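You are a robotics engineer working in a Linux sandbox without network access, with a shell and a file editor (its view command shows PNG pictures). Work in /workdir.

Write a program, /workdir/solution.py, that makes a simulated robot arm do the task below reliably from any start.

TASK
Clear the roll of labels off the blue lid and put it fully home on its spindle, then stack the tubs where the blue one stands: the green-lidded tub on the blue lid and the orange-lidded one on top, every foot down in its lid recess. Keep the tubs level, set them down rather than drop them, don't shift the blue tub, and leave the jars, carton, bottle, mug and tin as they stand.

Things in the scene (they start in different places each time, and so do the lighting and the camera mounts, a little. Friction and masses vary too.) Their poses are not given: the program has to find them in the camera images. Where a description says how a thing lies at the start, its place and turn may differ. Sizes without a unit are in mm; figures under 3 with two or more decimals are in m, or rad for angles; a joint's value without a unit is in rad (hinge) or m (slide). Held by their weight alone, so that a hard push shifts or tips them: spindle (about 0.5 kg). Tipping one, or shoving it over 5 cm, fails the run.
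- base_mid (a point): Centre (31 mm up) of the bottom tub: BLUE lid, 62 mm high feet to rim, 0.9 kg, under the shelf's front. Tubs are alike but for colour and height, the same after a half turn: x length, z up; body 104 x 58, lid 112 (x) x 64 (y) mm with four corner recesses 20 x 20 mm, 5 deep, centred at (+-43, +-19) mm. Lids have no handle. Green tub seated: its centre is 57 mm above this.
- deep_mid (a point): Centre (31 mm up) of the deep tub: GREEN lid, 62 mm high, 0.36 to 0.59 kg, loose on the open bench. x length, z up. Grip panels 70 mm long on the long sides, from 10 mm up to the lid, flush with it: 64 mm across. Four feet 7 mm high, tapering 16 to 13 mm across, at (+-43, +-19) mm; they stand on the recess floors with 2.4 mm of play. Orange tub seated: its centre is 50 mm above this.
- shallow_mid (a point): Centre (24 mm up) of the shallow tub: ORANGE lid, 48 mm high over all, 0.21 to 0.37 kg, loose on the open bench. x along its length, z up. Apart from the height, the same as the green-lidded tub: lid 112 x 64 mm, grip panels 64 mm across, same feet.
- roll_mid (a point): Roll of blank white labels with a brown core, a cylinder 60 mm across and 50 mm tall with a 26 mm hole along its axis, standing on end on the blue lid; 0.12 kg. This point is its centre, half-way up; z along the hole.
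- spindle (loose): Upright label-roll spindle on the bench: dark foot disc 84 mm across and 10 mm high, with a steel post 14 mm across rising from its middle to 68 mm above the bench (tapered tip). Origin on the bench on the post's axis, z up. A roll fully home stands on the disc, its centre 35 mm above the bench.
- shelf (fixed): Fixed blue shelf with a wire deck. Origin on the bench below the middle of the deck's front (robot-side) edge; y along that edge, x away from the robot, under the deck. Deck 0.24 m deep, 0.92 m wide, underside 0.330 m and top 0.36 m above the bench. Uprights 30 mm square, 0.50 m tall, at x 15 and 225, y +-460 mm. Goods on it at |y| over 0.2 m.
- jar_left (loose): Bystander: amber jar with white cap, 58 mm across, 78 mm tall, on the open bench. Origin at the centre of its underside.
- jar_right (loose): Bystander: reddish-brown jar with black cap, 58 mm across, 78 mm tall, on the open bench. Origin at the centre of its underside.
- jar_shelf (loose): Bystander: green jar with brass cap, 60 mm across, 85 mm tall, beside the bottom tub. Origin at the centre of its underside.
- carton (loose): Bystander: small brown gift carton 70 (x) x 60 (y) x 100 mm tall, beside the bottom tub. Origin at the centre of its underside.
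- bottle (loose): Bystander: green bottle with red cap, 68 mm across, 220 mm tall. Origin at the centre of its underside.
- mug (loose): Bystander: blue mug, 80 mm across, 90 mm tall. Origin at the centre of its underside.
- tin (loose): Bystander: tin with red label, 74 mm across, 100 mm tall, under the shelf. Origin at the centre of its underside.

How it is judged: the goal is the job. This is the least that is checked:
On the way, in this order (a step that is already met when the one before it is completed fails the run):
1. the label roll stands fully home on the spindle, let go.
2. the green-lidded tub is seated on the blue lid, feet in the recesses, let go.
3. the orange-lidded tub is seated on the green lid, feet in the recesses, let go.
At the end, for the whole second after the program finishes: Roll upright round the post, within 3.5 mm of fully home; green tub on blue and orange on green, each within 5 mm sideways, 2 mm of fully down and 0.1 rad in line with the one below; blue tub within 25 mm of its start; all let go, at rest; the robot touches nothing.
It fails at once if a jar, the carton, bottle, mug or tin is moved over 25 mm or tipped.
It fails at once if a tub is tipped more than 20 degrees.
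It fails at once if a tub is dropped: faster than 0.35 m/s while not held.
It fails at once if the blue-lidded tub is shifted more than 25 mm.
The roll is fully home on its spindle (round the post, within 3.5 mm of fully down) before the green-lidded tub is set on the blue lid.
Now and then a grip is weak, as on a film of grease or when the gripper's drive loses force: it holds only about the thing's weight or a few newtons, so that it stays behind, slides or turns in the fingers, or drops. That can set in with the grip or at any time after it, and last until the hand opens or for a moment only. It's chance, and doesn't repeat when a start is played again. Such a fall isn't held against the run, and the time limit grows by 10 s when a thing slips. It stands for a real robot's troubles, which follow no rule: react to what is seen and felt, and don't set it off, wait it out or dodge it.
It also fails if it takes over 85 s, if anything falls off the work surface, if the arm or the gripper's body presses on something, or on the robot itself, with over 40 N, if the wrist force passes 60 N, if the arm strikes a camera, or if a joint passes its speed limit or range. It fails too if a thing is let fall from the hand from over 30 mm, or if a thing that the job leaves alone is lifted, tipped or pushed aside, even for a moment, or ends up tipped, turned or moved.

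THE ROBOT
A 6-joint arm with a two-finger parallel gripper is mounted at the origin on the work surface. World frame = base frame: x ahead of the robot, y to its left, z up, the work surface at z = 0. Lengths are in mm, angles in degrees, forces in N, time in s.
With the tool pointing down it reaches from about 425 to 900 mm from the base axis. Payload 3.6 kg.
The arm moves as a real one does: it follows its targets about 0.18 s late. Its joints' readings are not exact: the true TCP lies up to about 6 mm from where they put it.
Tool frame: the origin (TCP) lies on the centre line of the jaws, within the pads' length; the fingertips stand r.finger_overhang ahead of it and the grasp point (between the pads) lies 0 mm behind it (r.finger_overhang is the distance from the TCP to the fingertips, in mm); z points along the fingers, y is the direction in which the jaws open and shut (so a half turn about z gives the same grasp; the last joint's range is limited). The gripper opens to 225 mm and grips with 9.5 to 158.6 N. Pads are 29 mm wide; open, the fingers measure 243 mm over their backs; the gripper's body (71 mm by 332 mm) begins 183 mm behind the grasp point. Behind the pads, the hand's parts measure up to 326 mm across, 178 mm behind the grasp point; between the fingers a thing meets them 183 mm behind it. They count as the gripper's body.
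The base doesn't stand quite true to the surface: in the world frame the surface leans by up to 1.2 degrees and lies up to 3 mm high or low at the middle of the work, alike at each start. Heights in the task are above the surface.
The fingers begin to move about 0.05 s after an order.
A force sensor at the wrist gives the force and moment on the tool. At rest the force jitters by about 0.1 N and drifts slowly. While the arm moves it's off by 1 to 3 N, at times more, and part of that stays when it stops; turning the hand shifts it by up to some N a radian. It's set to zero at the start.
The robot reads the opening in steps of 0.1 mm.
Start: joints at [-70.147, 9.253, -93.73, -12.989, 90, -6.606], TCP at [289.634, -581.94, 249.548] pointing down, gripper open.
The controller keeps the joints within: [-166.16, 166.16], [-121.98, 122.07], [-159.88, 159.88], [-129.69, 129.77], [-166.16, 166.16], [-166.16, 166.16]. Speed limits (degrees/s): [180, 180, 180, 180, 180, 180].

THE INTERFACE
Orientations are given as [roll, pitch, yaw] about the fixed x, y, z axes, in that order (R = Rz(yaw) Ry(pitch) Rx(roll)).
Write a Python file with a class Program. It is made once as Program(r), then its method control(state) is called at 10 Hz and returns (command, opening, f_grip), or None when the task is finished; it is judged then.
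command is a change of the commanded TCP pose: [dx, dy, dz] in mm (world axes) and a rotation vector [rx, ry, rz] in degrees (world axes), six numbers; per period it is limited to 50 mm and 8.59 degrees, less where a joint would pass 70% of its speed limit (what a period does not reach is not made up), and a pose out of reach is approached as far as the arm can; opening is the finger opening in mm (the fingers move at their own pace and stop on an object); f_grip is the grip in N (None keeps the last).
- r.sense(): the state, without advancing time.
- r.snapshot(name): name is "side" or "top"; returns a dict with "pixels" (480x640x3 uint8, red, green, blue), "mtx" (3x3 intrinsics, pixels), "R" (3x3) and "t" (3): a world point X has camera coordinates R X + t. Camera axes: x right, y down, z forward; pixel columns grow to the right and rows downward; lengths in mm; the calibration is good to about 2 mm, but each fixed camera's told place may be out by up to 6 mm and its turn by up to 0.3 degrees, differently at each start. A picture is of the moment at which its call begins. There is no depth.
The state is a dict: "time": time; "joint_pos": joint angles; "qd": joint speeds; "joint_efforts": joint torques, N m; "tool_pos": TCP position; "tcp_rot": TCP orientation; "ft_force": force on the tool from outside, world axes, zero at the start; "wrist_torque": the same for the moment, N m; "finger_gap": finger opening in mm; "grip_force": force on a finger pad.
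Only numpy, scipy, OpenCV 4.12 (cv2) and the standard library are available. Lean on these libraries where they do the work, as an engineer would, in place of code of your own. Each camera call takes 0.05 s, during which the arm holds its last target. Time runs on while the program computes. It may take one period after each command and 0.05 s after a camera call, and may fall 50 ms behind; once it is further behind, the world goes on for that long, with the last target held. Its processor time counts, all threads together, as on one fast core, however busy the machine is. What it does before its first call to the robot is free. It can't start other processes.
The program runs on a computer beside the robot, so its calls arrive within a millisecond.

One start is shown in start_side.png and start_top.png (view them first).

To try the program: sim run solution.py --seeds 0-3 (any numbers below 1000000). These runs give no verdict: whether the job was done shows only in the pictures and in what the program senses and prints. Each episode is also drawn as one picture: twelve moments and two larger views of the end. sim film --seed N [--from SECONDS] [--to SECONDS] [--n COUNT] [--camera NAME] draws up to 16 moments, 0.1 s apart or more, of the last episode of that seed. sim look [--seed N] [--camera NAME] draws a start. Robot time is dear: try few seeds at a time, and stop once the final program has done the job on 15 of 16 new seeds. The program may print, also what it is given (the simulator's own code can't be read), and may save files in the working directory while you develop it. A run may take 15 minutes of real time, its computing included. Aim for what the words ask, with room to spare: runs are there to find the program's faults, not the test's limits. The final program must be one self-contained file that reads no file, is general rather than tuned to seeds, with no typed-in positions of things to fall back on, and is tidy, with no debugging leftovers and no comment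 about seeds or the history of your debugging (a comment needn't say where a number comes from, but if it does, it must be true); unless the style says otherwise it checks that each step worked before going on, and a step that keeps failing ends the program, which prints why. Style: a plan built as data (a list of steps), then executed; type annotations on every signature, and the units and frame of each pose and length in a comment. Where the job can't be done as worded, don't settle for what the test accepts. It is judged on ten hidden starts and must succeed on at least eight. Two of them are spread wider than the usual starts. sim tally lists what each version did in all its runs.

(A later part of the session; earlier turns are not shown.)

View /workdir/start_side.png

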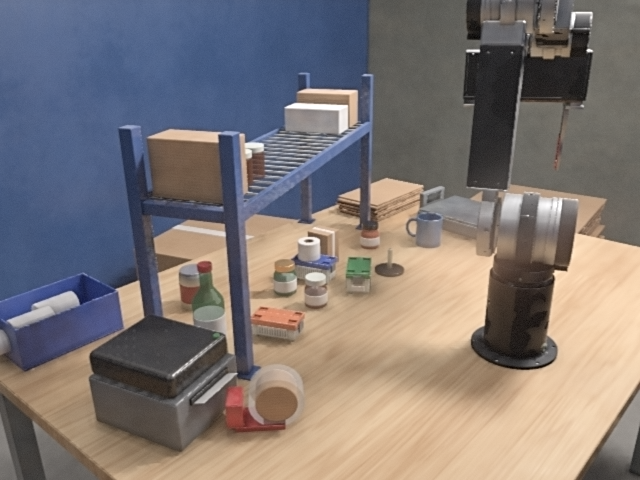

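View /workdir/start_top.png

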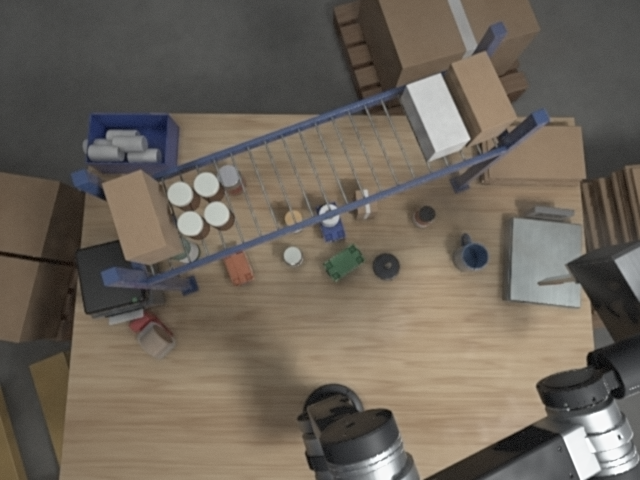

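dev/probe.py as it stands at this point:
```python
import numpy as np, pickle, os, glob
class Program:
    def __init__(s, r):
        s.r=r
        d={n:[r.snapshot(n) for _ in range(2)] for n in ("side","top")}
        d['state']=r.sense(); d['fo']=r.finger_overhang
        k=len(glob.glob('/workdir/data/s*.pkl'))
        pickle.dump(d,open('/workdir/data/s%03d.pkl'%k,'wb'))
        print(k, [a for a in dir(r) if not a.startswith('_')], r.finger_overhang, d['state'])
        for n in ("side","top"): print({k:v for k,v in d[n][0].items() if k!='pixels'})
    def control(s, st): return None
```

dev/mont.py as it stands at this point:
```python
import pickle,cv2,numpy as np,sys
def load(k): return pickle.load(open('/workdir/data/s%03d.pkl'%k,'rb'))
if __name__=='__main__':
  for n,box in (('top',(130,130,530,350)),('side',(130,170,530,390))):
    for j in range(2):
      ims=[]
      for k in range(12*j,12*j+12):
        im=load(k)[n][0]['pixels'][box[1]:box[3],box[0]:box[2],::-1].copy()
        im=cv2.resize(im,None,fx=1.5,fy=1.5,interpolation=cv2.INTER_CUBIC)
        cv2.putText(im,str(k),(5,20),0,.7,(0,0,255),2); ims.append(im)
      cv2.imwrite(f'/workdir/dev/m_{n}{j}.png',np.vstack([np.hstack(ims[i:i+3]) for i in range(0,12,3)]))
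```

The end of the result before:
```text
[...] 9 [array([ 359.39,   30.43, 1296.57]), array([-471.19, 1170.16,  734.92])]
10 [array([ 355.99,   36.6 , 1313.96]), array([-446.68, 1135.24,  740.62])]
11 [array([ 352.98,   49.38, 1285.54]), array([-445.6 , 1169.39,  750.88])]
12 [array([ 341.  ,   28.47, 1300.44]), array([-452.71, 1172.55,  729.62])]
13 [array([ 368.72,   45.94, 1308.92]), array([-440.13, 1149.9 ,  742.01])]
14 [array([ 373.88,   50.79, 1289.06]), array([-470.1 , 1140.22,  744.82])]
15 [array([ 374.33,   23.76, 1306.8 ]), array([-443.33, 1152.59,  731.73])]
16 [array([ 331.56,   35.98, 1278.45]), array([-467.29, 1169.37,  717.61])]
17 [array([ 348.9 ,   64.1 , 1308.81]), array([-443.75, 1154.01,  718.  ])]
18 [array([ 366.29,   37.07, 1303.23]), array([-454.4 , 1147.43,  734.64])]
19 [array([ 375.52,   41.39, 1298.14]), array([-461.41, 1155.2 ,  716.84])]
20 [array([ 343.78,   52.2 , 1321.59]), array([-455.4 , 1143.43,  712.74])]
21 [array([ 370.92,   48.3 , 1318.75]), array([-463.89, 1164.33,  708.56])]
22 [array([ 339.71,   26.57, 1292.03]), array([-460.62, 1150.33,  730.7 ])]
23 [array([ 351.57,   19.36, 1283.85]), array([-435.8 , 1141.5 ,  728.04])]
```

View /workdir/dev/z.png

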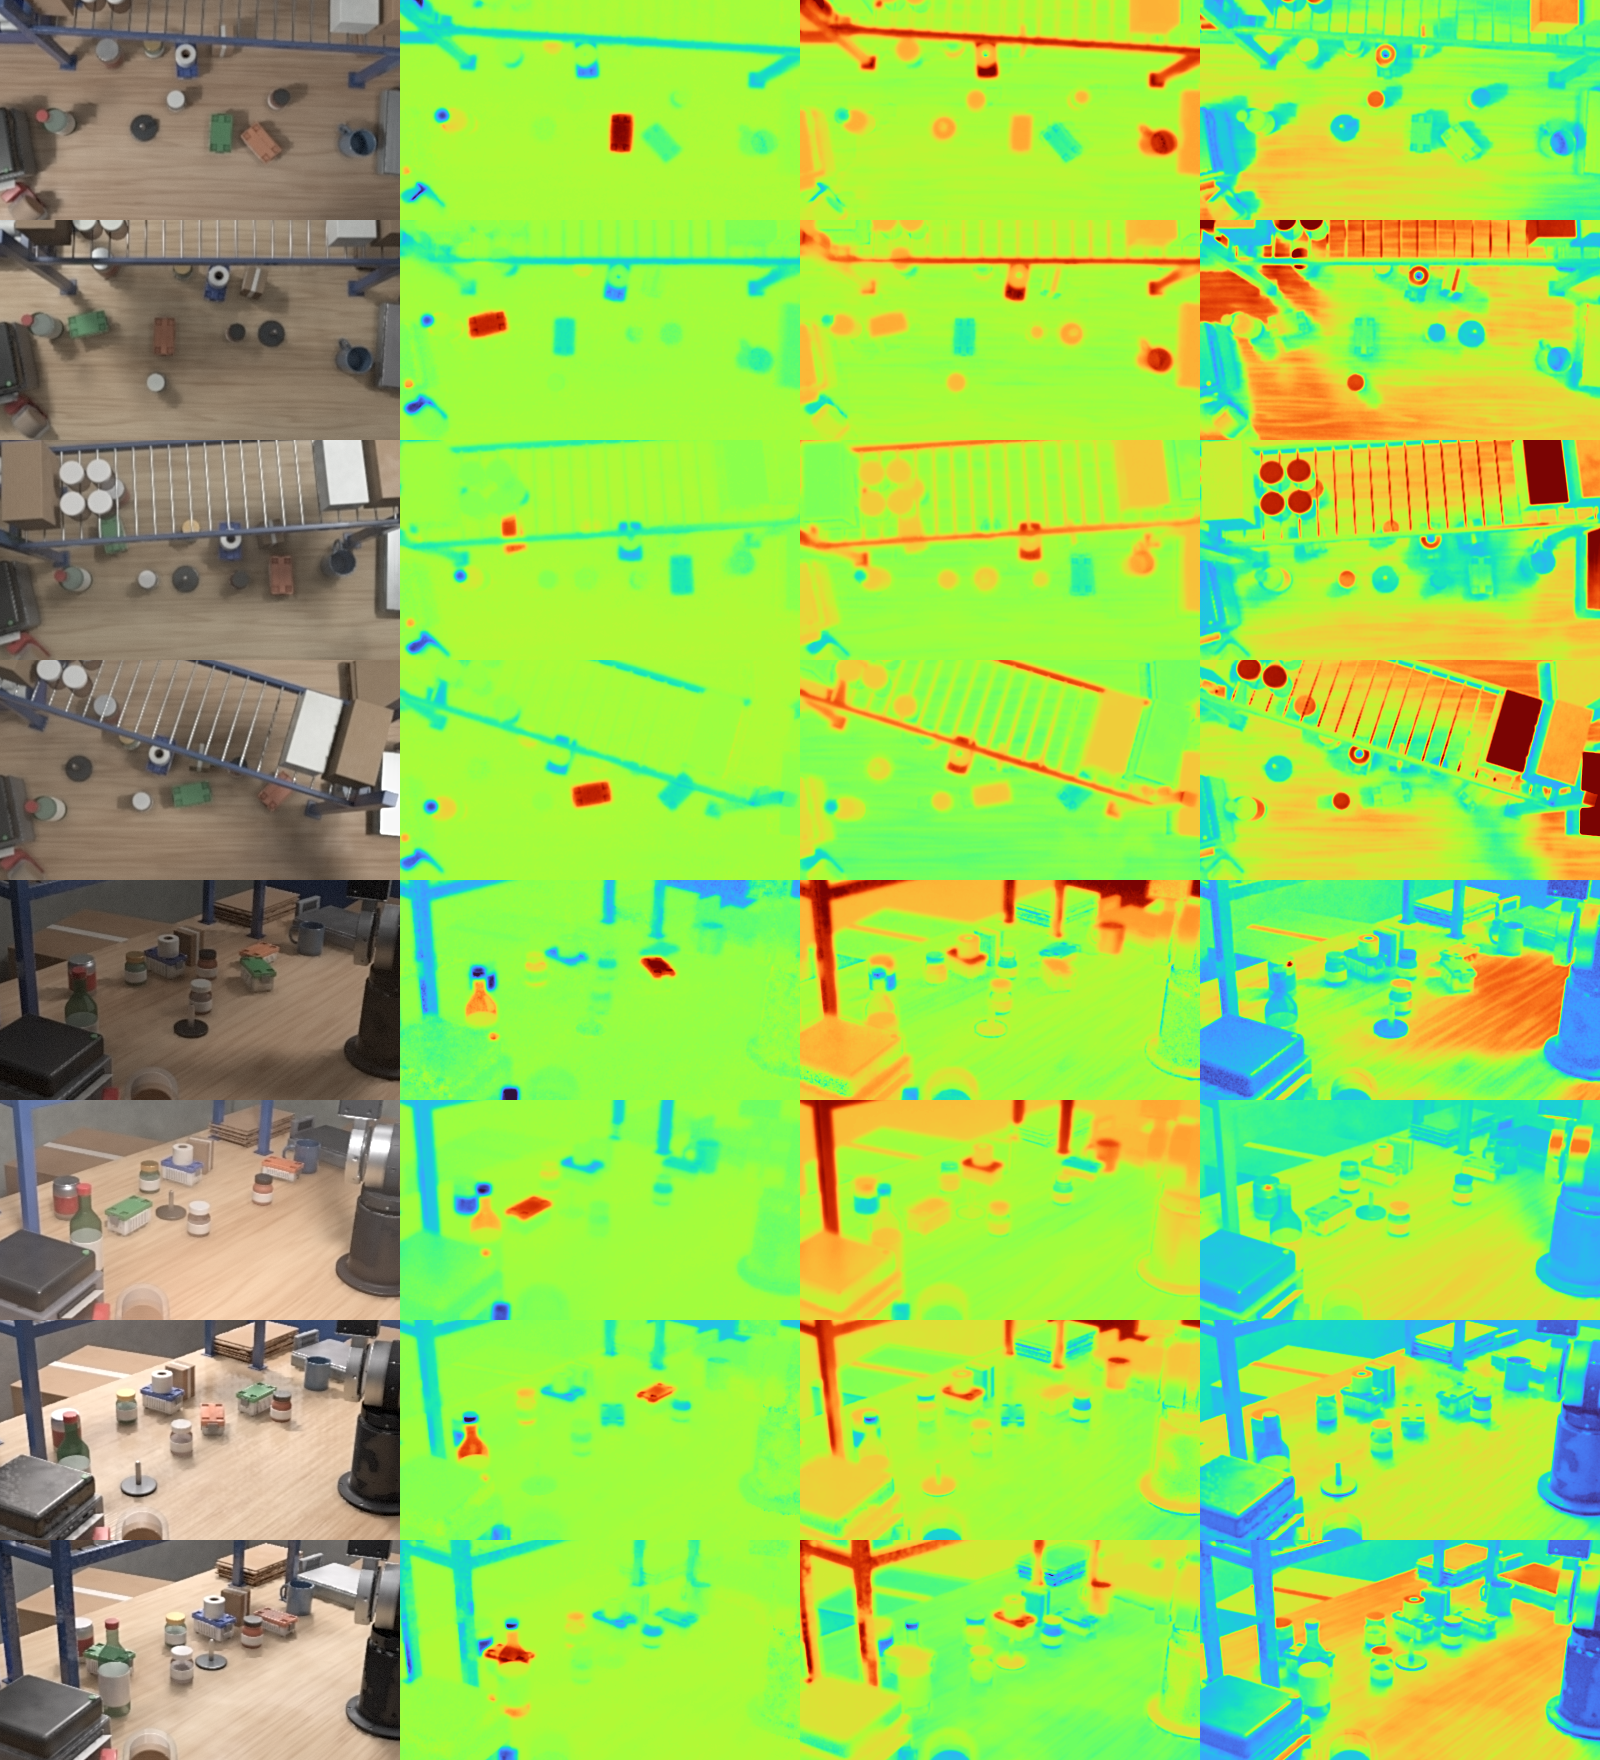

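```bash
cd /workdir; sim run dev/probe.py --seeds 24-59 | grep -c ran
cat > dev/p1_vision.py <<'E'
"""Put the label roll on its spindle, then stack the green and orange tubs on the blue one.

Units: mm, s, N and radians, unless a comment says otherwise.
Frames:
  world  the robot's base frame.
  bench  the world frame leant and shifted so that the work surface is z = 0. Everything is seen,
         planned and moved in this frame; only Camera and the arm's kinematics know the world.
  tool   origin at the TCP, z along the fingers, y along the jaws' travel.
A *place* is (x, y, z, yaw) of the centre of an upright thing's underside, bench frame.
A *hand pose* is (x, y, z, yaw, tilt) of the TCP, bench frame: the jaws travel level, square to
the heading `yaw`, and the fingers point down, swung towards that heading by `tilt`.
"""
from __future__ import annotations

import itertools
from dataclasses import dataclass, field, replace
from typing import Any, Callable, Generator, Iterable, Optional

import cv2
import numpy as np
from scipy.ndimage import map_coordinates
from scipy.spatial.transform import Rotation

cv2.setNumThreads(1)
Array = np.ndarray
rad = np.radians

# ------------------------------------------------------------------------------------ the cell
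# The bench frame in the world frame (mm): the base's lean, the same at every start.
BENCH_TURN = Rotation.from_rotvec([0.0, 0.0, 0.0]).as_matrix()
BENCH_ORIGIN = np.array([0.0, 0.0, 0.0])
WORK_AREA = ((330.0, 860.0), (-520.0, 520.0))  # mm, bench x and y: where things are looked for

# Sizes in mm, each in its thing's own frame.
LID = np.array([56.0, 32.0, 13.0])  # half length, half width, thickness
RECESS = 5.0
ROLL_RADIUS, HOLE_RADIUS = 30.0, 13.0
DISC_RADIUS, DISC_HEIGHT = 42.0, 10.0
HEIGHT = {"blue": 62.0, "green": 62.0, "orange": 48.0, "roll": 50.0, "spindle": 68.0,
          "jar_left": 78.0, "jar_right": 78.0, "jar_shelf": 85.0, "carton": 100.0,
          "bottle": 220.0, "mug": 90.0, "tin": 100.0}
TUBS = ("blue", "green", "orange")
# Boxes as (low corner, high corner), mm, shelf frame.
UPRIGHTS = [((x - 15, y - 15, 0), (x + 15, y + 15, 500)) for x in (15, 225) for y in (-460, 460)]
GOODS = [((15, 200, 360), (240, 445, 480)), ((15, -445, 360), (240, -200, 480))]
RAILS = [((0, -460, 330), (20, 460, 360)), ((220, -460, 330), (240, 460, 360))]
DECK = ((0, -460, 330), (240, 460, 360))


class Failure(Exception):
    """A step did not work; the message says why."""


def wrap(angle: Any, period: float = 2 * np.pi) -> Any:
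    """The equivalent angle (rad) nearest to zero."""
    return (angle + period / 2) % period - period / 2


def put(points: Array, place: Array) -> Array:
    """Points (N, 3; mm, thing's frame) of a thing at each place (..., 4), in the bench frame."""
    c, s = np.cos(place[..., 3:4]), np.sin(place[..., 3:4])
    x, y, z = points.T
    return np.stack([place[..., 0:1] + c * x - s * y, place[..., 1:2] + s * x + c * y,
                     place[..., 2:3] + z], axis=-1)


def lattice(*axes: Any) -> Array:
    """Every combination of the given coordinates, one per row."""
    return np.stack(np.meshgrid(*axes, indexing="ij"), axis=-1).reshape(-1, len(axes)).astype(float)


def ring(radius: float, z: float, count: int = 12) -> Array:
    """Points (mm) on a level circle round the z axis."""
    angle = np.arange(count) * 2 * np.pi / count
    return np.column_stack([radius * np.cos(angle), radius * np.sin(angle), np.full(count, z)])


def corners(box: tuple) -> Array:
    """The eight corners (mm) of a (low, high) box."""
    return lattice(*zip(*box))


def ramp(value: Array, zero: float, one: float) -> Array:
    """A soft threshold: 0 at `zero`, 1 at `one`."""
    return np.clip((value - zero) / (one - zero), 0.0, 1.0)


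# -------------------------------------------------------------------------------------- seeing
class View:
    """One picture, with its colours taken relative to the bench's so that lighting drops out."""

    def __init__(self, name: str, shot: dict, shift: Array, bench_rgb: Optional[Array]) -> None:
        self.name, self.shift = name, shift  # shift: px, correction of the told calibration
        turn = shot["R"] @ BENCH_TURN
        offset = shot["R"] @ BENCH_ORIGIN + shot["t"]
        self.matrix = shot["mtx"] @ np.column_stack([turn, offset])  # bench mm -> px
        self.centre = -turn.T @ offset  # mm, bench
        self.hidden = np.zeros(shot["pixels"].shape[:2], np.uint8)  # 1 where the view is blocked
        rgb = cv2.GaussianBlur(shot["pixels"].astype(np.float32), (0, 0), 0.6)
        if bench_rgb is None:
            bench = lattice(np.arange(300, 700, 20), np.arange(-300, 300, 20), 0)
            bench_rgb = np.median(self.sample(rgb, bench), axis=0)
        self.bench_rgb = bench_rgb
        red, green, blue = cv2.split(rgb / bench_rgb)
        self.light = (red + green + blue) / 3 + 0.05
        self.greenish = (green - (red + blue) / 2) / self.light
        self.cool = (blue - red) / self.light
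        self.pale = np.minimum(np.minimum(red * 0.9, green), blue * 1.1)

    def project(self, points: Array) -> Array:
        """Pixel (column, row) of bench points (mm)."""
        p = points @ self.matrix[:, :3].T + self.matrix[:, 3]
        return p[..., :2] / p[..., 2:] + self.shift

    def sample(self, image: Array, points: Array) -> Array:
        """The image's value at the pixel nearest to each bench point (mm)."""
        uv = (self.project(points) + 0.5).astype(np.int32)
        return image[uv[..., 1].clip(0, image.shape[0] - 1), uv[..., 0].clip(0, image.shape[1] - 1)]

    def hide(self, solids: Iterable[Array]) -> None:
        """Mark as blocked what lies behind convex solids, given by their corners (mm, bench)."""
        for solid in solids:
            hull = cv2.convexHull(np.round(self.project(solid)).astype(np.int32))
            cv2.fillConvexPoly(self.hidden, hull, 1)
            cv2.polylines(self.hidden, [hull], True, 1, 2)

    def colour(self, name: str) -> Array:
        """How surely (0 to 1) each pixel has the named colour."""
        a, w, light = self.greenish, self.cool, self.light
        if name == "green":
            return ramp(a, 0.07, 0.17)
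        if name == "glass":
            return ramp(a, 0.02, 0.06)
        if name == "orange":
            return ramp(a, -0.03, -0.07) * ramp(w, -0.03, -0.13) * ramp(a / (w - 1e-3), 1.3, 0.9)
        if name == "red":
            return ramp(a, -0.12, -0.22) * ramp(w, 0.1, -0.05)
        if name == "blue":
            return ramp(w, 0.38, 0.6)
        if name == "brass":
            return ramp(w, -0.04, -0.16) * ramp(a, -0.05, -0.01)
        grey = ramp(w, 0.06, 0.17) * ramp(w, 0.65, 0.5) * ramp(np.abs(a), 0.13, 0.08)
        return grey * {"grey": 1.0, "white": ramp(light, 0.7, 1.0), "dark": ramp(light, 1.0, 0.7)}[name]

    def contrast(self, thing: str) -> Array:
        """An image that falls off across the thing's outline."""
        if thing == "roll":
            return self.pale
        if thing == "spindle":
            return self.cool * np.sqrt(self.light) - 0.15 * self.light
        tint = {"green": self.greenish, "orange": -self.greenish - 0.25 * self.cool,
                "blue": 0.3 * self.cool - 0.5 * self.greenish}[thing]
        return 2.5 * tint * np.sqrt(self.light)


@dataclass(frozen=True)
class Patch:
    """Points (mm, thing's frame) that show a colour, or with a negative weight do not."""
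    colour: str
    points: Array
    weight: float = 1.0
    cameras: tuple[str, ...] = ("top", "side")


def lid_patches(tub: str) -> list[Patch]:
    top = HEIGHT[tub]
    around = np.vstack([lattice((-45, -15, 15, 45), (-43, 43), top), lattice((-68, 68), (-20, 20), top)])
    return [Patch(tub, lattice((-49, -35, -12, 12, 35, 49), (-24, 0, 24), top)),
            Patch(tub, around, -0.8, ("top",)), Patch(tub, around * (1.1, 1.4, 1), -0.3, ("side",))]


def cap_patches(colour: str, radius: float, z: float) -> list[Patch]:
    """A round top of this radius at height z (mm) that stands out from what is round it."""
    return [Patch(colour, np.vstack([ring(0.8 * radius, z, 8), ring(0.45 * radius, z, 4)])),
            Patch(colour, ring(radius + 11, z), -0.8, ("top",))]


def band(colour: str, low: float, high: float) -> Patch:
    """A colour that the side camera sees in front of the thing's axis between two heights (mm)."""
    return Patch(colour, lattice((-8, 8), (-8, 8), (low, high)), 0.5, ("side",))


LOOKS = {
    **{tub: lid_patches(tub) for tub in TUBS},
    "shelf": [Patch("blue", lattice((5, 12), np.linspace(-420, 420, 12), 348)),
              Patch("blue", lattice((-22, 45), np.linspace(-420, 420, 8), 360), -0.5, ("top",)),
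              Patch("blue", lattice(15, (-460, 460), np.linspace(20, 480, 8)))],
    "roll": [Patch("white", ring(22, 50)), Patch("white", ring(5, 50, 4), -0.7),
             Patch("white", ring(44, 50), -0.4, ("top",)), band("grey", 5, 20)],
    "spindle": [Patch("grey", np.vstack([ring(35, 10), ring(22, 10, 6)])),
                Patch("grey", ring(54, 10), -1.0, ("top",)), Patch("grey", ring(62, 5), -0.5, ("side",))],
    "jar_left": [*cap_patches("white", 25, 78), band("grey", 8, 20)],
    "jar_right": [*cap_patches("dark", 25, 78), band("grey", 8, 20), band("orange", 38, 44)],
    "jar_shelf": [*cap_patches("brass", 25, 85), band("grey", 8, 20), band("glass", 42, 50)],
    "bottle": [*cap_patches("red", 14, 218), band("glass", 130, 170)],
    "mug": [*cap_patches("blue", 40, 90), band("blue", 10, 50)],
    "tin": [*cap_patches("grey", 36, 100), band("red", 15, 50)],
    "carton": [Patch("grey", lattice(np.linspace(-30, 30, 6), 0, 100)),
               Patch("grey", lattice((-25, 0, 25), (-21, 21), 100), -1.0),
               Patch("grey", lattice(-35, 0, (20, 40, 60, 80)), 0.7, ("side",)),
               Patch("grey", lattice(-35, (-22, 22), (30, 70)), -0.7, ("side",))],
}


def search(views: list[View], thing: str, places: Array, step: Array) -> tuple[Array, float]:
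    """The best of the places, refined within `step` (mm, rad) of it, and its score (0 to 1)."""
    layers, full = [], 0.0
    for view, patch in itertools.product(views, LOOKS[thing]):
        if view.name in patch.cameras:
            image = cv2.blur(np.where(view.hidden, np.float32(0.3), view.colour(patch.colour)), (3, 3))
            layers.append((view, patch, image))
            full += max(patch.weight, 0.0)

    def score(trial: Array, stride: int = 1) -> Array:
        return sum(patch.weight * view.sample(image, put(patch.points[::stride], trial)).mean(-1)
                   for view, patch, image in layers) / full

    if len(places) > 3000:
        places = places[np.argsort(-score(places, 3))[:1500]]
    best = places[np.argmax(score(places))]
    moves = np.unique(lattice(*[(-1, -0.5, 0, 0.5, 1)] * 4) * step, axis=0)
    for scale in (1.0, 0.6, 0.3):
        scores = score(best + moves * scale)
        best = best + moves[np.argmax(scores)] * scale
    return best, float(scores.max())


def outline(view: View, thing: str, place: Array) -> tuple[Array, Array]:
    """Points (mm, thing's frame) on the outline seen from here, and its outward normals (px)."""
    top = HEIGHT[thing]
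    if thing in TUBS:
        solid = corners(((-LID[0], -LID[1], top - LID[2]), (LID[0], LID[1], top)))
    else:
        radius, top = (ROLL_RADIUS, top) if thing == "roll" else (DISC_RADIUS, DISC_HEIGHT)
        solid = np.vstack([ring(radius, 0, 40), ring(radius, top, 40)])
    hull = cv2.convexHull(view.project(put(solid, place)).astype(np.float32), returnPoints=False)
    loops = [solid[hull.ravel()]]
    if thing == "roll":
        loops.append(ring(HOLE_RADIUS + 1, top, 24))  # the paper lies outside this loop
    points, normals = [], []
    for loop in loops:
        uv = view.project(put(loop, place))
        for start, end, along in zip(loop, np.roll(loop, -1, 0), np.roll(uv, -1, 0) - uv):
            length = np.linalg.norm(end - start)
            if thing in TUBS and length < 20:
                continue
            shares = np.arange(6, length - 5, 4) / length if length > 20 else [0.5]
            points += [start + share * (end - start) for share in shares]
            normals += [np.array([along[1], -along[0]]) / np.linalg.norm(along)] * len(shares)
    points, normals = np.array(points), np.array(normals)
    clear_of_latch = (np.abs(points[:, 0]) < LID[0] - 1) | (np.abs(points[:, 1]) > 15)
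    return points[clear_of_latch], normals[clear_of_latch]


@dataclass
class Fit:
    place: Array  # mm and rad, bench
    sigma: Array  # mm and rad: how well the pictures and the prior fix each coordinate
    shifts: dict[str, Array]  # px: what each camera's calibration seems to be out by
    support: dict[str, float]  # the share of the outline found in each picture


def fit_outline(views: list[View], thing: str, guess: Array, prior: Array, slack: float) -> Fit:
    """Fit the thing's outline to the pictures' edges, to a fraction of a pixel.

    `prior` (mm, rad) is the spread allowed round `guess`, `slack` (px) that of the calibration.
    """
    spread = np.r_[prior, [slack] * 2 * len(views)]
    images = [view.contrast(thing) for view in views]
    x = np.zeros(len(spread))
    for reach, scale in ((4.0, 2.0), (3.0, 1.0), (2.0, 0.6), (1.5, 0.4), (1.5, 0.4)):  # px
        place = guess + x[:4]
        normal, pull, support = np.diag(spread ** -2.0), -x / spread ** 2, {}
        for k, (view, image) in enumerate(zip(views, images)):
            points, normals = outline(view, thing, place)
            uv = view.project(put(points, place))
            jacobian = np.zeros((len(points), len(x)))
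            jacobian[:, :4] = 1e3 * np.einsum(
                "knc,nc->nk", view.project(put(points, place + 1e-3 * np.eye(4))) - uv, normals)
            jacobian[:, 4 + 2 * k:6 + 2 * k] = normals
            across = np.arange(-reach - 0.75, reach + 0.76, 0.25)
            line = (uv + x[4 + 2 * k:6 + 2 * k])[:, None] + across[:, None] * normals[:, None]
            where = [line[..., 1], line[..., 0]]
            profile = map_coordinates(image, where, order=1, mode="nearest")
            fall = profile[:, :-6] - profile[:, 6:]
            peak = fall.max(1)
            crest = np.maximum(fall - 0.75 * peak[:, None], 1e-9)
            error = crest @ across[3:-3] / crest.sum(1)
            seen = ((peak > 0.05) & (np.maximum(fall[:, 0], fall[:, -1]) < 0.9 * peak)
                    & ~map_coordinates(view.hidden, where, order=0, mode="nearest")[:, 3:-3].any(1))
            weight = seen * ramp(peak, 0.03, 0.13) / (1 + (error / scale) ** 2) ** 2 / 0.6 ** 2
            normal += jacobian.T @ (weight[:, None] * jacobian)
            pull += jacobian.T @ (weight * error)
            support[view.name] = float(np.mean(seen & (np.abs(error) < 0.7)))
        x += np.linalg.solve(normal, pull)
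    return Fit(guess + x[:4], np.sqrt(np.diag(np.linalg.inv(normal)))[:4],
               {view.name: x[4 + 2 * k:6 + 2 * k] for k, view in enumerate(views)}, support)


def shelf_solids(shelf: Array) -> list[Array]:
    """Corners (mm, bench) of the parts of the shelf that can hide things."""
    return [put(corners(box), shelf) for box in RAILS + UPRIGHTS + GOODS]


def find(views: list[View], thing: str, near: Optional[Array] = None, within: float = 0.0,
         heights: tuple[float, ...] = (0.0,)) -> tuple[Array, float]:
    """Search the work area, or `within` mm of `near` (mm, bench), for a thing standing upright."""
    area = WORK_AREA if near is None else [(c - within, c + within + 1) for c in near[:2]]
    turns = thing in TUBS or thing == "carton"
    pitch = 14.0 if thing in TUBS else 8.0
    yaws = rad(np.arange(-90, 90, 20)) if turns else 0.0
    places = lattice(*[np.arange(*span, pitch) for span in area], heights, yaws)
    return search(views, thing, places, np.array([pitch, pitch, 0.0, rad(14) * turns]))


def survey(views: list[View]) -> tuple[dict[str, Array], dict[str, float]]:
    places, scores = {}, {}
    grid = lattice(np.arange(450, 850, 9), np.arange(-200, 201, 40), 0, rad(np.arange(-40, 41, 2.0)))
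    places["shelf"], scores["shelf"] = search(views, "shelf", grid, np.array([8, 30, 0, rad(1.5)]))
    for view in views:
        view.hide(shelf_solids(places["shelf"]))
    for thing in LOOKS:
        if thing == "shelf":
            continue
        if thing == "blue":
            r = find(views, thing, put(np.array([[40., 0, 0]]), places["shelf"])[0], 200)
        elif thing == "roll":
            r = find(views, thing, places["blue"], 48, (HEIGHT["blue"],))
        elif thing in ("carton", "jar_shelf"):
            r = find(views, thing, places["blue"], 200)
        else:
            r = find(views, thing)
        places[thing], scores[thing] = r
    return places, scores
E
cat > dev/tv.py <<'E'
import sys,time,pickle; sys.path.insert(0,'dev')
from p1_vision import *
from mont import load
np.set_printoptions(precision=1,suppress=True,linewidth=200)
out={};tiles=[]
for k in range(60):
    d=load(k); t=time.process_time()
    vs=[View(n,d[n][0],np.zeros(2),None) for n in ('top','side')]
    P,S=survey(vs); t1=time.process_time()-t
    F={th:fit_outline(vs,th,P[th],np.array([8,8,30,.1]),.01) for th in ('green','orange','spindle','blue','roll')}
    out[k]=(P,S,F)
    print(k,'%.2f %.2f'%(t1,time.process_time()-t),' '.join('%s %.2f'%(a[:7],b) for a,b in S.items()))
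    im=cv2.resize(d['top'][0]['pixels'][...,::-1],None,fx=1.5,fy=1.5)
    for th,p in P.items():
        pts=lattice((0,),(-460,460),360) if th=='shelf' else (np.array([[56,32,0],[56,-32,0],[-56,-32,0],[-56,32,0]])+(0,0,HEIGHT[th]) if th in TUBS else np.array([[35,30,100],[35,-30,100],[-35,-30,100],[-35,30,100]]) if th=='carton' else ring(42,10) if th=='spindle' else ring(26,HEIGHT[th]))
        uv=(vs[0].project(put(pts,p))+.5)*1.5-.5
        cv2.polylines(im,[uv.round().astype(np.int32)],True,(0,255,255));cv2.putText(im,th[-4:],tuple(uv.mean(0).astype(int)),0,.35,(0,0,255))
    im=im[200:500,210:810].copy();cv2.putText(im,str(k),(5,20),0,.7,(0,0,255),2);tiles.append(im)
for j in range(4): cv2.imwrite(f'dev/o{j}.png',np.vstack([np.hstack(tiles[i:i+3]) for i in range(15*j,15*j+15,3)]))
pickle.dump(out,open('data/out.pkl','wb'))
E
OMP_NUM_THREADS=1 OPENBLAS_NUM_THREADS=1 python3 dev/tv.py
```

```text
36
0 0.28 0.31 shelf 0.80 blue 0.42 green 0.69 orange 0.40 roll 0.66 spindle 0.70 jar_lef 0.80 jar_rig 0.66 jar_she 0.55 bottle 0.68 mug 0.62 tin 0.70 carton 0.42
1 0.26 0.29 shelf 0.88 blue 0.48 green 0.98 orange 0.86 roll 0.79 spindle 0.74 jar_lef 0.98 jar_rig 0.75 jar_she 0.74 bottle 0.94 mug 0.77 tin 0.78 carton 0.81
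2 0.26 0.29 shelf 0.74 blue 0.42 green 0.97 orange 0.81 roll 0.95 spindle 0.75 jar_lef 0.99 jar_rig 0.76 jar_she 0.65 bottle 0.82 mug 0.79 tin 0.72 carton 0.62
3 0.26 0.28 shelf 0.84 blue 0.37 green 0.88 orange 0.94 roll 0.85 spindle 0.65 jar_lef 0.98 jar_rig 0.62 jar_she 0.64 bottle 0.89 mug 0.80 tin 0.71 carton 0.53
4 0.24 0.27 shelf 0.71 blue 0.44 green 0.99 orange 0.97 roll 0.80 spindle 0.72 jar_lef 0.91 jar_rig 0.66 jar_she 0.54 bottle 0.81 mug 0.74 tin 0.70 carton 0.79
5 0.27 0.30 shelf 0.84 blue 0.42 green 0.80 orange 0.68 roll 0.10 spindle 0.70 jar_lef 0.89 jar_rig 0.63 jar_she 0.27 bottle 0.86 mug 0.59 tin 0.66 carton 0.54
6 0.26 0.29 shelf 0.66 blue 0.43 green 0.99 orange 0.51 roll 0.84 spindle 0.70 jar_lef 0.94 jar_rig 0.58 jar_she 0.75 bottle 0.93 mug 0.62 tin 0.72 carton 0.53
7 0.27 0.30 shelf 0.79 blue 0.30 green 0.97 orange 0.92 roll 0.91 spindle 0.67 jar_lef 0.94 jar_rig 0.69 jar_she 0.62 bottle 0.96 mug 0.59 tin 0.75 carton 0.75
8 0.29 0.33 shelf 0.66 blue 0.47 green 0.68 orange 0.76 roll 0.80 spindle 0.71 jar_lef 0.94 jar_rig 0.74 jar_she 0.47 bottle 0.79 mug 0.46 tin 0.73 carton 0.46
9 0.31 0.35 shelf 0.69 blue 0.34 green 0.74 orange 0.67 roll 0.69 spindle 0.56 jar_lef 0.76 jar_rig 0.62 jar_she 0.45 bottle 0.56 mug 0.53 tin 0.67 carton 0.44
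10 0.29 0.32 shelf 0.81 blue 0.40 green 0.91 orange 0.95 roll 0.59 spindle 0.58 jar_lef 0.91 jar_rig 0.59 jar_she 0.35 bottle 0.76 mug 0.70 tin 0.69 carton 0.47
11 0.29 0.32 shelf 0.50 blue 0.45 green 0.90 orange 0.90 roll 0.59 spindle 0.93 jar_lef 0.75 jar_rig 0.71 jar_she 0.56 bottle 0.61 mug 0.76 tin 0.63 carton 0.49
12 0.31 0.34 shelf 0.89 blue 0.32 green 0.90 orange 0.71 roll 0.59 spindle 0.70 jar_lef 0.90 jar_rig 0.66 jar_she 0.58 bottle 0.85 mug 0.57 tin 0.72 carton 0.46
13 0.32 0.36 shelf 0.58 blue 0.45 green 0.75 orange 0.75 roll 0.51 spindle 0.73 jar_lef 0.88 jar_rig 0.60 jar_she 0.63 bottle 0.61 mug 0.54 tin 0.72 carton 0.66
14 0.34 0.38 shelf 0.57 blue 0.32 green 0.85 orange 0.90 roll 0.73 spindle 0.93 jar_lef 0.78 jar_rig 0.74 jar_she 0.37 bottle 0.86 mug 0.57 tin 0.70 carton 0.56
15 0.32 0.36 shelf 0.32 blue 0.24 green 0.66 orange 0.66 roll 0.37 spindle 0.64 jar_lef 0.64 jar_rig 0.50 jar_she 0.42 bottle 0.53 mug 0.35 tin 0.63 carton 0.40
16 0.34 0.38 shelf 0.84 blue 0.55 green 0.99 orange 0.98 roll 0.82 spindle 0.71 jar_lef 0.85 jar_rig 0.71 jar_she 0.64 bottle 0.95 mug 0.66 tin 0.74 carton 0.45
17 0.34 0.38 shelf 0.72 blue 0.51 green 0.99 orange 0.98 roll 0.83 spindle 0.74 jar_lef 0.98 jar_rig 0.65 jar_she 0.77 bottle 0.90 mug 0.72 tin 0.73 carton 0.66
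18 0.34 0.38 shelf 0.56 blue 0.32 green 0.98 orange 0.75 roll 0.69 spindle 0.59 jar_lef 0.79 jar_rig 0.50 jar_she 0.54 bottle 0.93 mug 0.36 tin 0.90 carton 0.45
19 0.33 0.37 shelf 0.78 blue 0.44 green 0.75 orange 0.78 roll 0.67 spindle 0.67 jar_lef 0.93 jar_rig 0.59 jar_she 0.57 bottle 0.92 mug 0.63 tin 0.79 carton 0.43
20 0.33 0.37 shelf 0.80 blue 0.44 green 0.86 orange 0.75 roll 0.72 spindle 0.76 jar_lef 0.93 jar_rig 0.57 jar_she 0.69 bottle 0.87 mug 0.61 tin 0.68 carton 0.45
21 0.36 0.40 shelf 0.52 blue 0.53 green 0.53 orange 0.55 roll 0.31 spindle 0.66 jar_lef 0.71 jar_rig 0.64 jar_she 0.28 bottle 0.58 mug 0.64 tin 0.67 carton 0.55
22 0.35 0.39 shelf 0.45 blue 0.33 green 0.94 orange 0.73 roll 0.77 spindle 0.67 jar_lef 0.88 jar_rig 0.63 jar_she 0.61 bottle 0.81 mug 0.61 tin 0.77 carton 0.53
23 0.33 0.37 shelf 0.56 blue 0.34 green 0.59 orange 0.69 roll 0.38 spindle 0.73 jar_lef 0.74 jar_rig 0.56 jar_she 0.46 bottle 0.46 mug 0.51 tin 0.74 carton 0.54
24 0.34 0.38 shelf 0.73 blue 0.47 green 0.99 orange 0.97 roll 0.84 spindle 0.65 jar_lef 0.82 jar_rig 0.66 jar_she 0.63 bottle 0.61 mug 0.65 tin 0.86 carton 0.55
25 0.37 0.41 shelf 0.31 blue 0.16 green 0.49 orange 0.64 roll 0.43 spindle 0.73 jar_lef 0.75 jar_rig 0.51 jar_she 0.41 bottle 0.68 mug 0.55 tin 0.81 carton 0.45
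26 0.35 0.39 shelf 0.54 blue 0.27 green 0.71 orange 0.74 roll 0.56 spindle 0.85 jar_lef 0.81 jar_rig 0.65 jar_she 0.37 bottle 0.53 mug 0.62 tin 0.73 carton 0.47
27 0.37 0.40 shelf 0.80 blue 0.43 green 0.92 orange 0.84 roll 0.78 spindle 0.83 jar_lef 0.99 jar_rig 0.78 jar_she 0.60 bottle 0.93 mug 0.62 tin 0.73 carton 0.55
28 0.31 0.35 shelf 0.55 blue 0.24 green 0.62 orange 0.66 roll 0.65 spindle 0.68 jar_lef 0.83 jar_rig 0.59 jar_she 0.56 bottle 0.64 mug 0.53 tin 0.70 carton 0.52
29 0.34 0.38 shelf 0.89 blue 0.47 green 0.86 orange 0.93 roll 0.77 spindle 0.73 jar_lef 0.95 jar_rig 0.72 jar_she 0.63 bottle 0.88 mug 0.65 tin 0.77 carton 0.62
30 0.34 0.37 shelf 0.36 blue 0.21 green 0.66 orange 0.70 roll 0.49 spindle 0.87 jar_lef 0.75 jar_rig 0.68 jar_she 0.46 bottle 0.64 mug 0.47 tin 0.72 carton 0.50
31 0.36 0.39 shelf 0.68 blue 0.35 green 0.84 orange 0.92 roll 0.66 spindle 0.72 jar_lef 0.76 jar_rig 0.69 jar_she 0.38 bottle 0.69 mug 0.57 tin 0.64 carton 0.54
32 0.34 0.38 shelf 0.80 blue 0.30 green 0.88 orange 0.70 roll 0.61 spindle 0.64 jar_lef 0.79 jar_rig 0.71 jar_she 0.57 bottle 0.69 mug 0.59 tin 0.75 carton 0.48
33 0.33 0.37 shelf 0.77 blue 0.45 green 0.79 orange 0.96 roll 0.84 spindle 0.73 jar_lef 0.98 jar_rig 0.61 jar_she 0.41 bottle 0.67 mug 0.71 tin 0.69 carton 0.58
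34 0.33 0.37 shelf 0.42 blue 0.43 green 0.44 orange 0.54 roll 0.15 spindle 0.75 jar_lef 0.77 jar_rig 0.60 jar_she 0.27 bottle 0.48 mug 0.79 tin 0.67 carton 0.63
35 0.33 0.36 shelf 0.63 blue 0.44 green 0.68 orange 0.70 roll 0.53 spindle 0.60 jar_lef 0.80 jar_rig 0.57 jar_she 0.53 bottle 0.72 mug 0.62 tin 0.70 carton 0.47
36 0.34 0.38 shelf 0.56 blue 0.24 green 0.92 orange 0.81 roll 0.82 spindle 0.69 jar_lef 0.87 jar_rig 0.64 jar_she 0.40 bottle 0.72 mug 0.62 tin 0.74 carton 0.44
37 0.36 0.40 shelf 0.51 blue 0.24 green 0.54 orange 0.62 roll 0.25 spindle 0.64 jar_lef 0.77 jar_rig 0.53 jar_she 0.27 bottle 0.48 mug 0.65 tin 0.78 carton 0.53
38 0.33 0.37 shelf 0.70 blue 0.39 green 0.98 orange 0.59 roll 0.88 spindle 0.65 jar_lef 0.95 jar_rig 0.67 jar_she 0.67 bottle 0.94 mug 0.62 tin 0.71 carton 0.75
39 0.34 0.38 shelf 0.44 blue 0.50 green 0.69 orange 0.85 roll 0.09 spindle 0.71 jar_lef 0.77 jar_rig 0.63 jar_she 0.24 bottle 0.64 mug 0.40 tin 0.74 carton 0.65
40 0.35 0.39 shelf 0.75 blue 0.45 green 0.98 orange 0.93 roll 0.86 spindle 0.75 jar_lef 0.97 jar_rig 0.68 jar_she 0.44 bottle 0.82 mug 0.64 tin 0.89 carton 0.87
41 0.37 0.40 shelf 0.35 blue 0.18 green 0.45 orange 0.61 roll 0.12 spindle 0.70 jar_lef 0.55 jar_rig 0.66 jar_she 0.32 bottle 0.61 mug 0.76 tin 0.71 carton 0.43
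42 0.36 0.40 shelf 0.44 blue 0.27 green 0.76 orange 0.51 roll 0.78 spindle 0.84 jar_lef 0.79 jar_rig 0.63 jar_she 0.36 bottle 0.52 mug 0.61 tin 0.69 carton 0.44
43 0.34 0.38 shelf 0.85 blue 0.49 green 0.99 orange 0.70 roll 0.84 spindle 0.68 jar_lef 0.96 jar_rig 0.87 jar_she 0.75 bottle 0.91 mug 0.67 tin 0.74 carton 0.49
44 0.39 0.44 shelf 0.68 blue 0.18 green 0.95 orange 0.98 roll 0.89 spindle 0.61 jar_lef 0.89 jar_rig 0.65 jar_she 0.63 bottle 0.58 mug 0.69 tin 0.68 carton 0.60
45 0.35 0.39 shelf 0.82 blue 0.41 green 0.72 orange 0.76 roll 0.09 spindle 0.69 jar_lef 0.93 jar_rig 0.63 jar_she 0.43 bottle 0.83 mug 0.62 tin 0.70 carton 0.45
46 0.37 0.41 shelf 0.68 blue 0.39 green 0.79 orange 0.93 roll 0.50 spindle 0.67 jar_lef 0.87 jar_rig 0.57 jar_she 0.68 bottle 0.86 mug 0.59 tin 0.68 carton 0.54
47 0.36 0.40 shelf 0.52 blue 0.54 green 0.49 orange 0.49 roll 0.34 spindle 0.58 jar_lef 0.61 jar_rig 0.59 jar_she 0.31 bottle 0.74 mug 0.69 tin 0.75 carton 0.50
48 0.38 0.42 shelf 0.65 blue 0.48 green 0.84 orange 0.96 roll 0.63 spindle 0.74 jar_lef 0.90 jar_rig 0.63 jar_she 0.69 bottle 0.63 mug 0.61 tin 0.64 carton 0.42
49 0.35 0.39 shelf 0.67 blue 0.34 green 0.80 orange 0.66 roll 0.57 spindle 0.67 jar_lef 0.80 jar_rig 0.49 jar_she 0.69 bottle 0.80 mug 0.60 tin 0.68 carton 0.49
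50 0.34 0.38 shelf 0.46 blue 0.30 green 0.72 orange 0.71 roll 0.50 spindle 0.74 jar_lef 0.86 jar_rig 0.63 jar_she 0.45 bottle 0.69 mug 0.61 tin 0.77 carton 0.42
51 0.33 0.37 shelf 0.81 blue 0.47 green 0.96 orange 0.85 roll 0.64 spindle 0.72 jar_lef 0.98 jar_rig 0.58 jar_she 0.71 bottle 0.93 mug 0.87 tin 0.75 carton 0.41
52 0.34 0.38 shelf 0.72 blue 0.40 green 0.98 orange 0.91 roll 0.83 spindle 0.71 jar_lef 0.81 jar_rig 0.69 jar_she 0.41 bottle 0.93 mug 0.62 tin 0.93 carton 0.67
53 0.33 0.37 shelf 0.49 blue 0.47 green 1.00 orange 0.73 roll 0.60 spindle 0.64 jar_lef 0.84 jar_rig 0.63 jar_she 0.61 bottle 0.62 mug 0.62 tin 0.64 carton 0.50
54 0.32 0.36 shelf 0.81 blue 0.40 green 0.91 orange 0.75 roll 0.70 spindle 0.74 jar_lef 0.95 jar_rig 0.64 jar_she 0.67 bottle 0.92 mug 0.56 tin 0.72 carton 0.42
55 0.33 0.37 shelf 0.75 blue 0.47 green 0.72 orange 0.78 roll 0.46 spindle 0.70 jar_lef 0.96 jar_rig 0.57 jar_she 0.66 bottle 0.83 mug 0.60 tin 0.77 carton 0.77
56 0.32 0.35 shelf 0.89 blue 0.54 green 1.00 orange 0.86 roll 0.74 spindle 0.76 jar_lef 0.98 jar_rig 0.86 jar_she 0.74 bottle 0.98 mug 0.90 tin 0.80 carton 0.46
57 0.33 0.37 shelf 0.88 blue 0.43 green 0.91 orange 0.85 roll 0.72 spindle 0.67 jar_lef 0.96 jar_rig 0.67 jar_she 0.68 bottle 0.90 mug 0.65 tin 0.78 carton 0.62
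58 0.33 0.36 shelf 0.68 blue 0.40 green 0.96 orange 0.90 roll 0.77 spindle 0.67 jar_lef 0.93 jar_rig 0.67 jar_she 0.58 bottle 0.27 mug 0.70 tin 0.64 carton 0.47
59 0.34 0.38 shelf 0.58 blue 0.30 green 0.91 orange 0.80 roll 0.31 spindle 0.72 jar_lef 0.91 jar_rig 0.57 jar_she 0.78 bottle 0.83 mug 0.58 tin 0.71 carton 0.48
```

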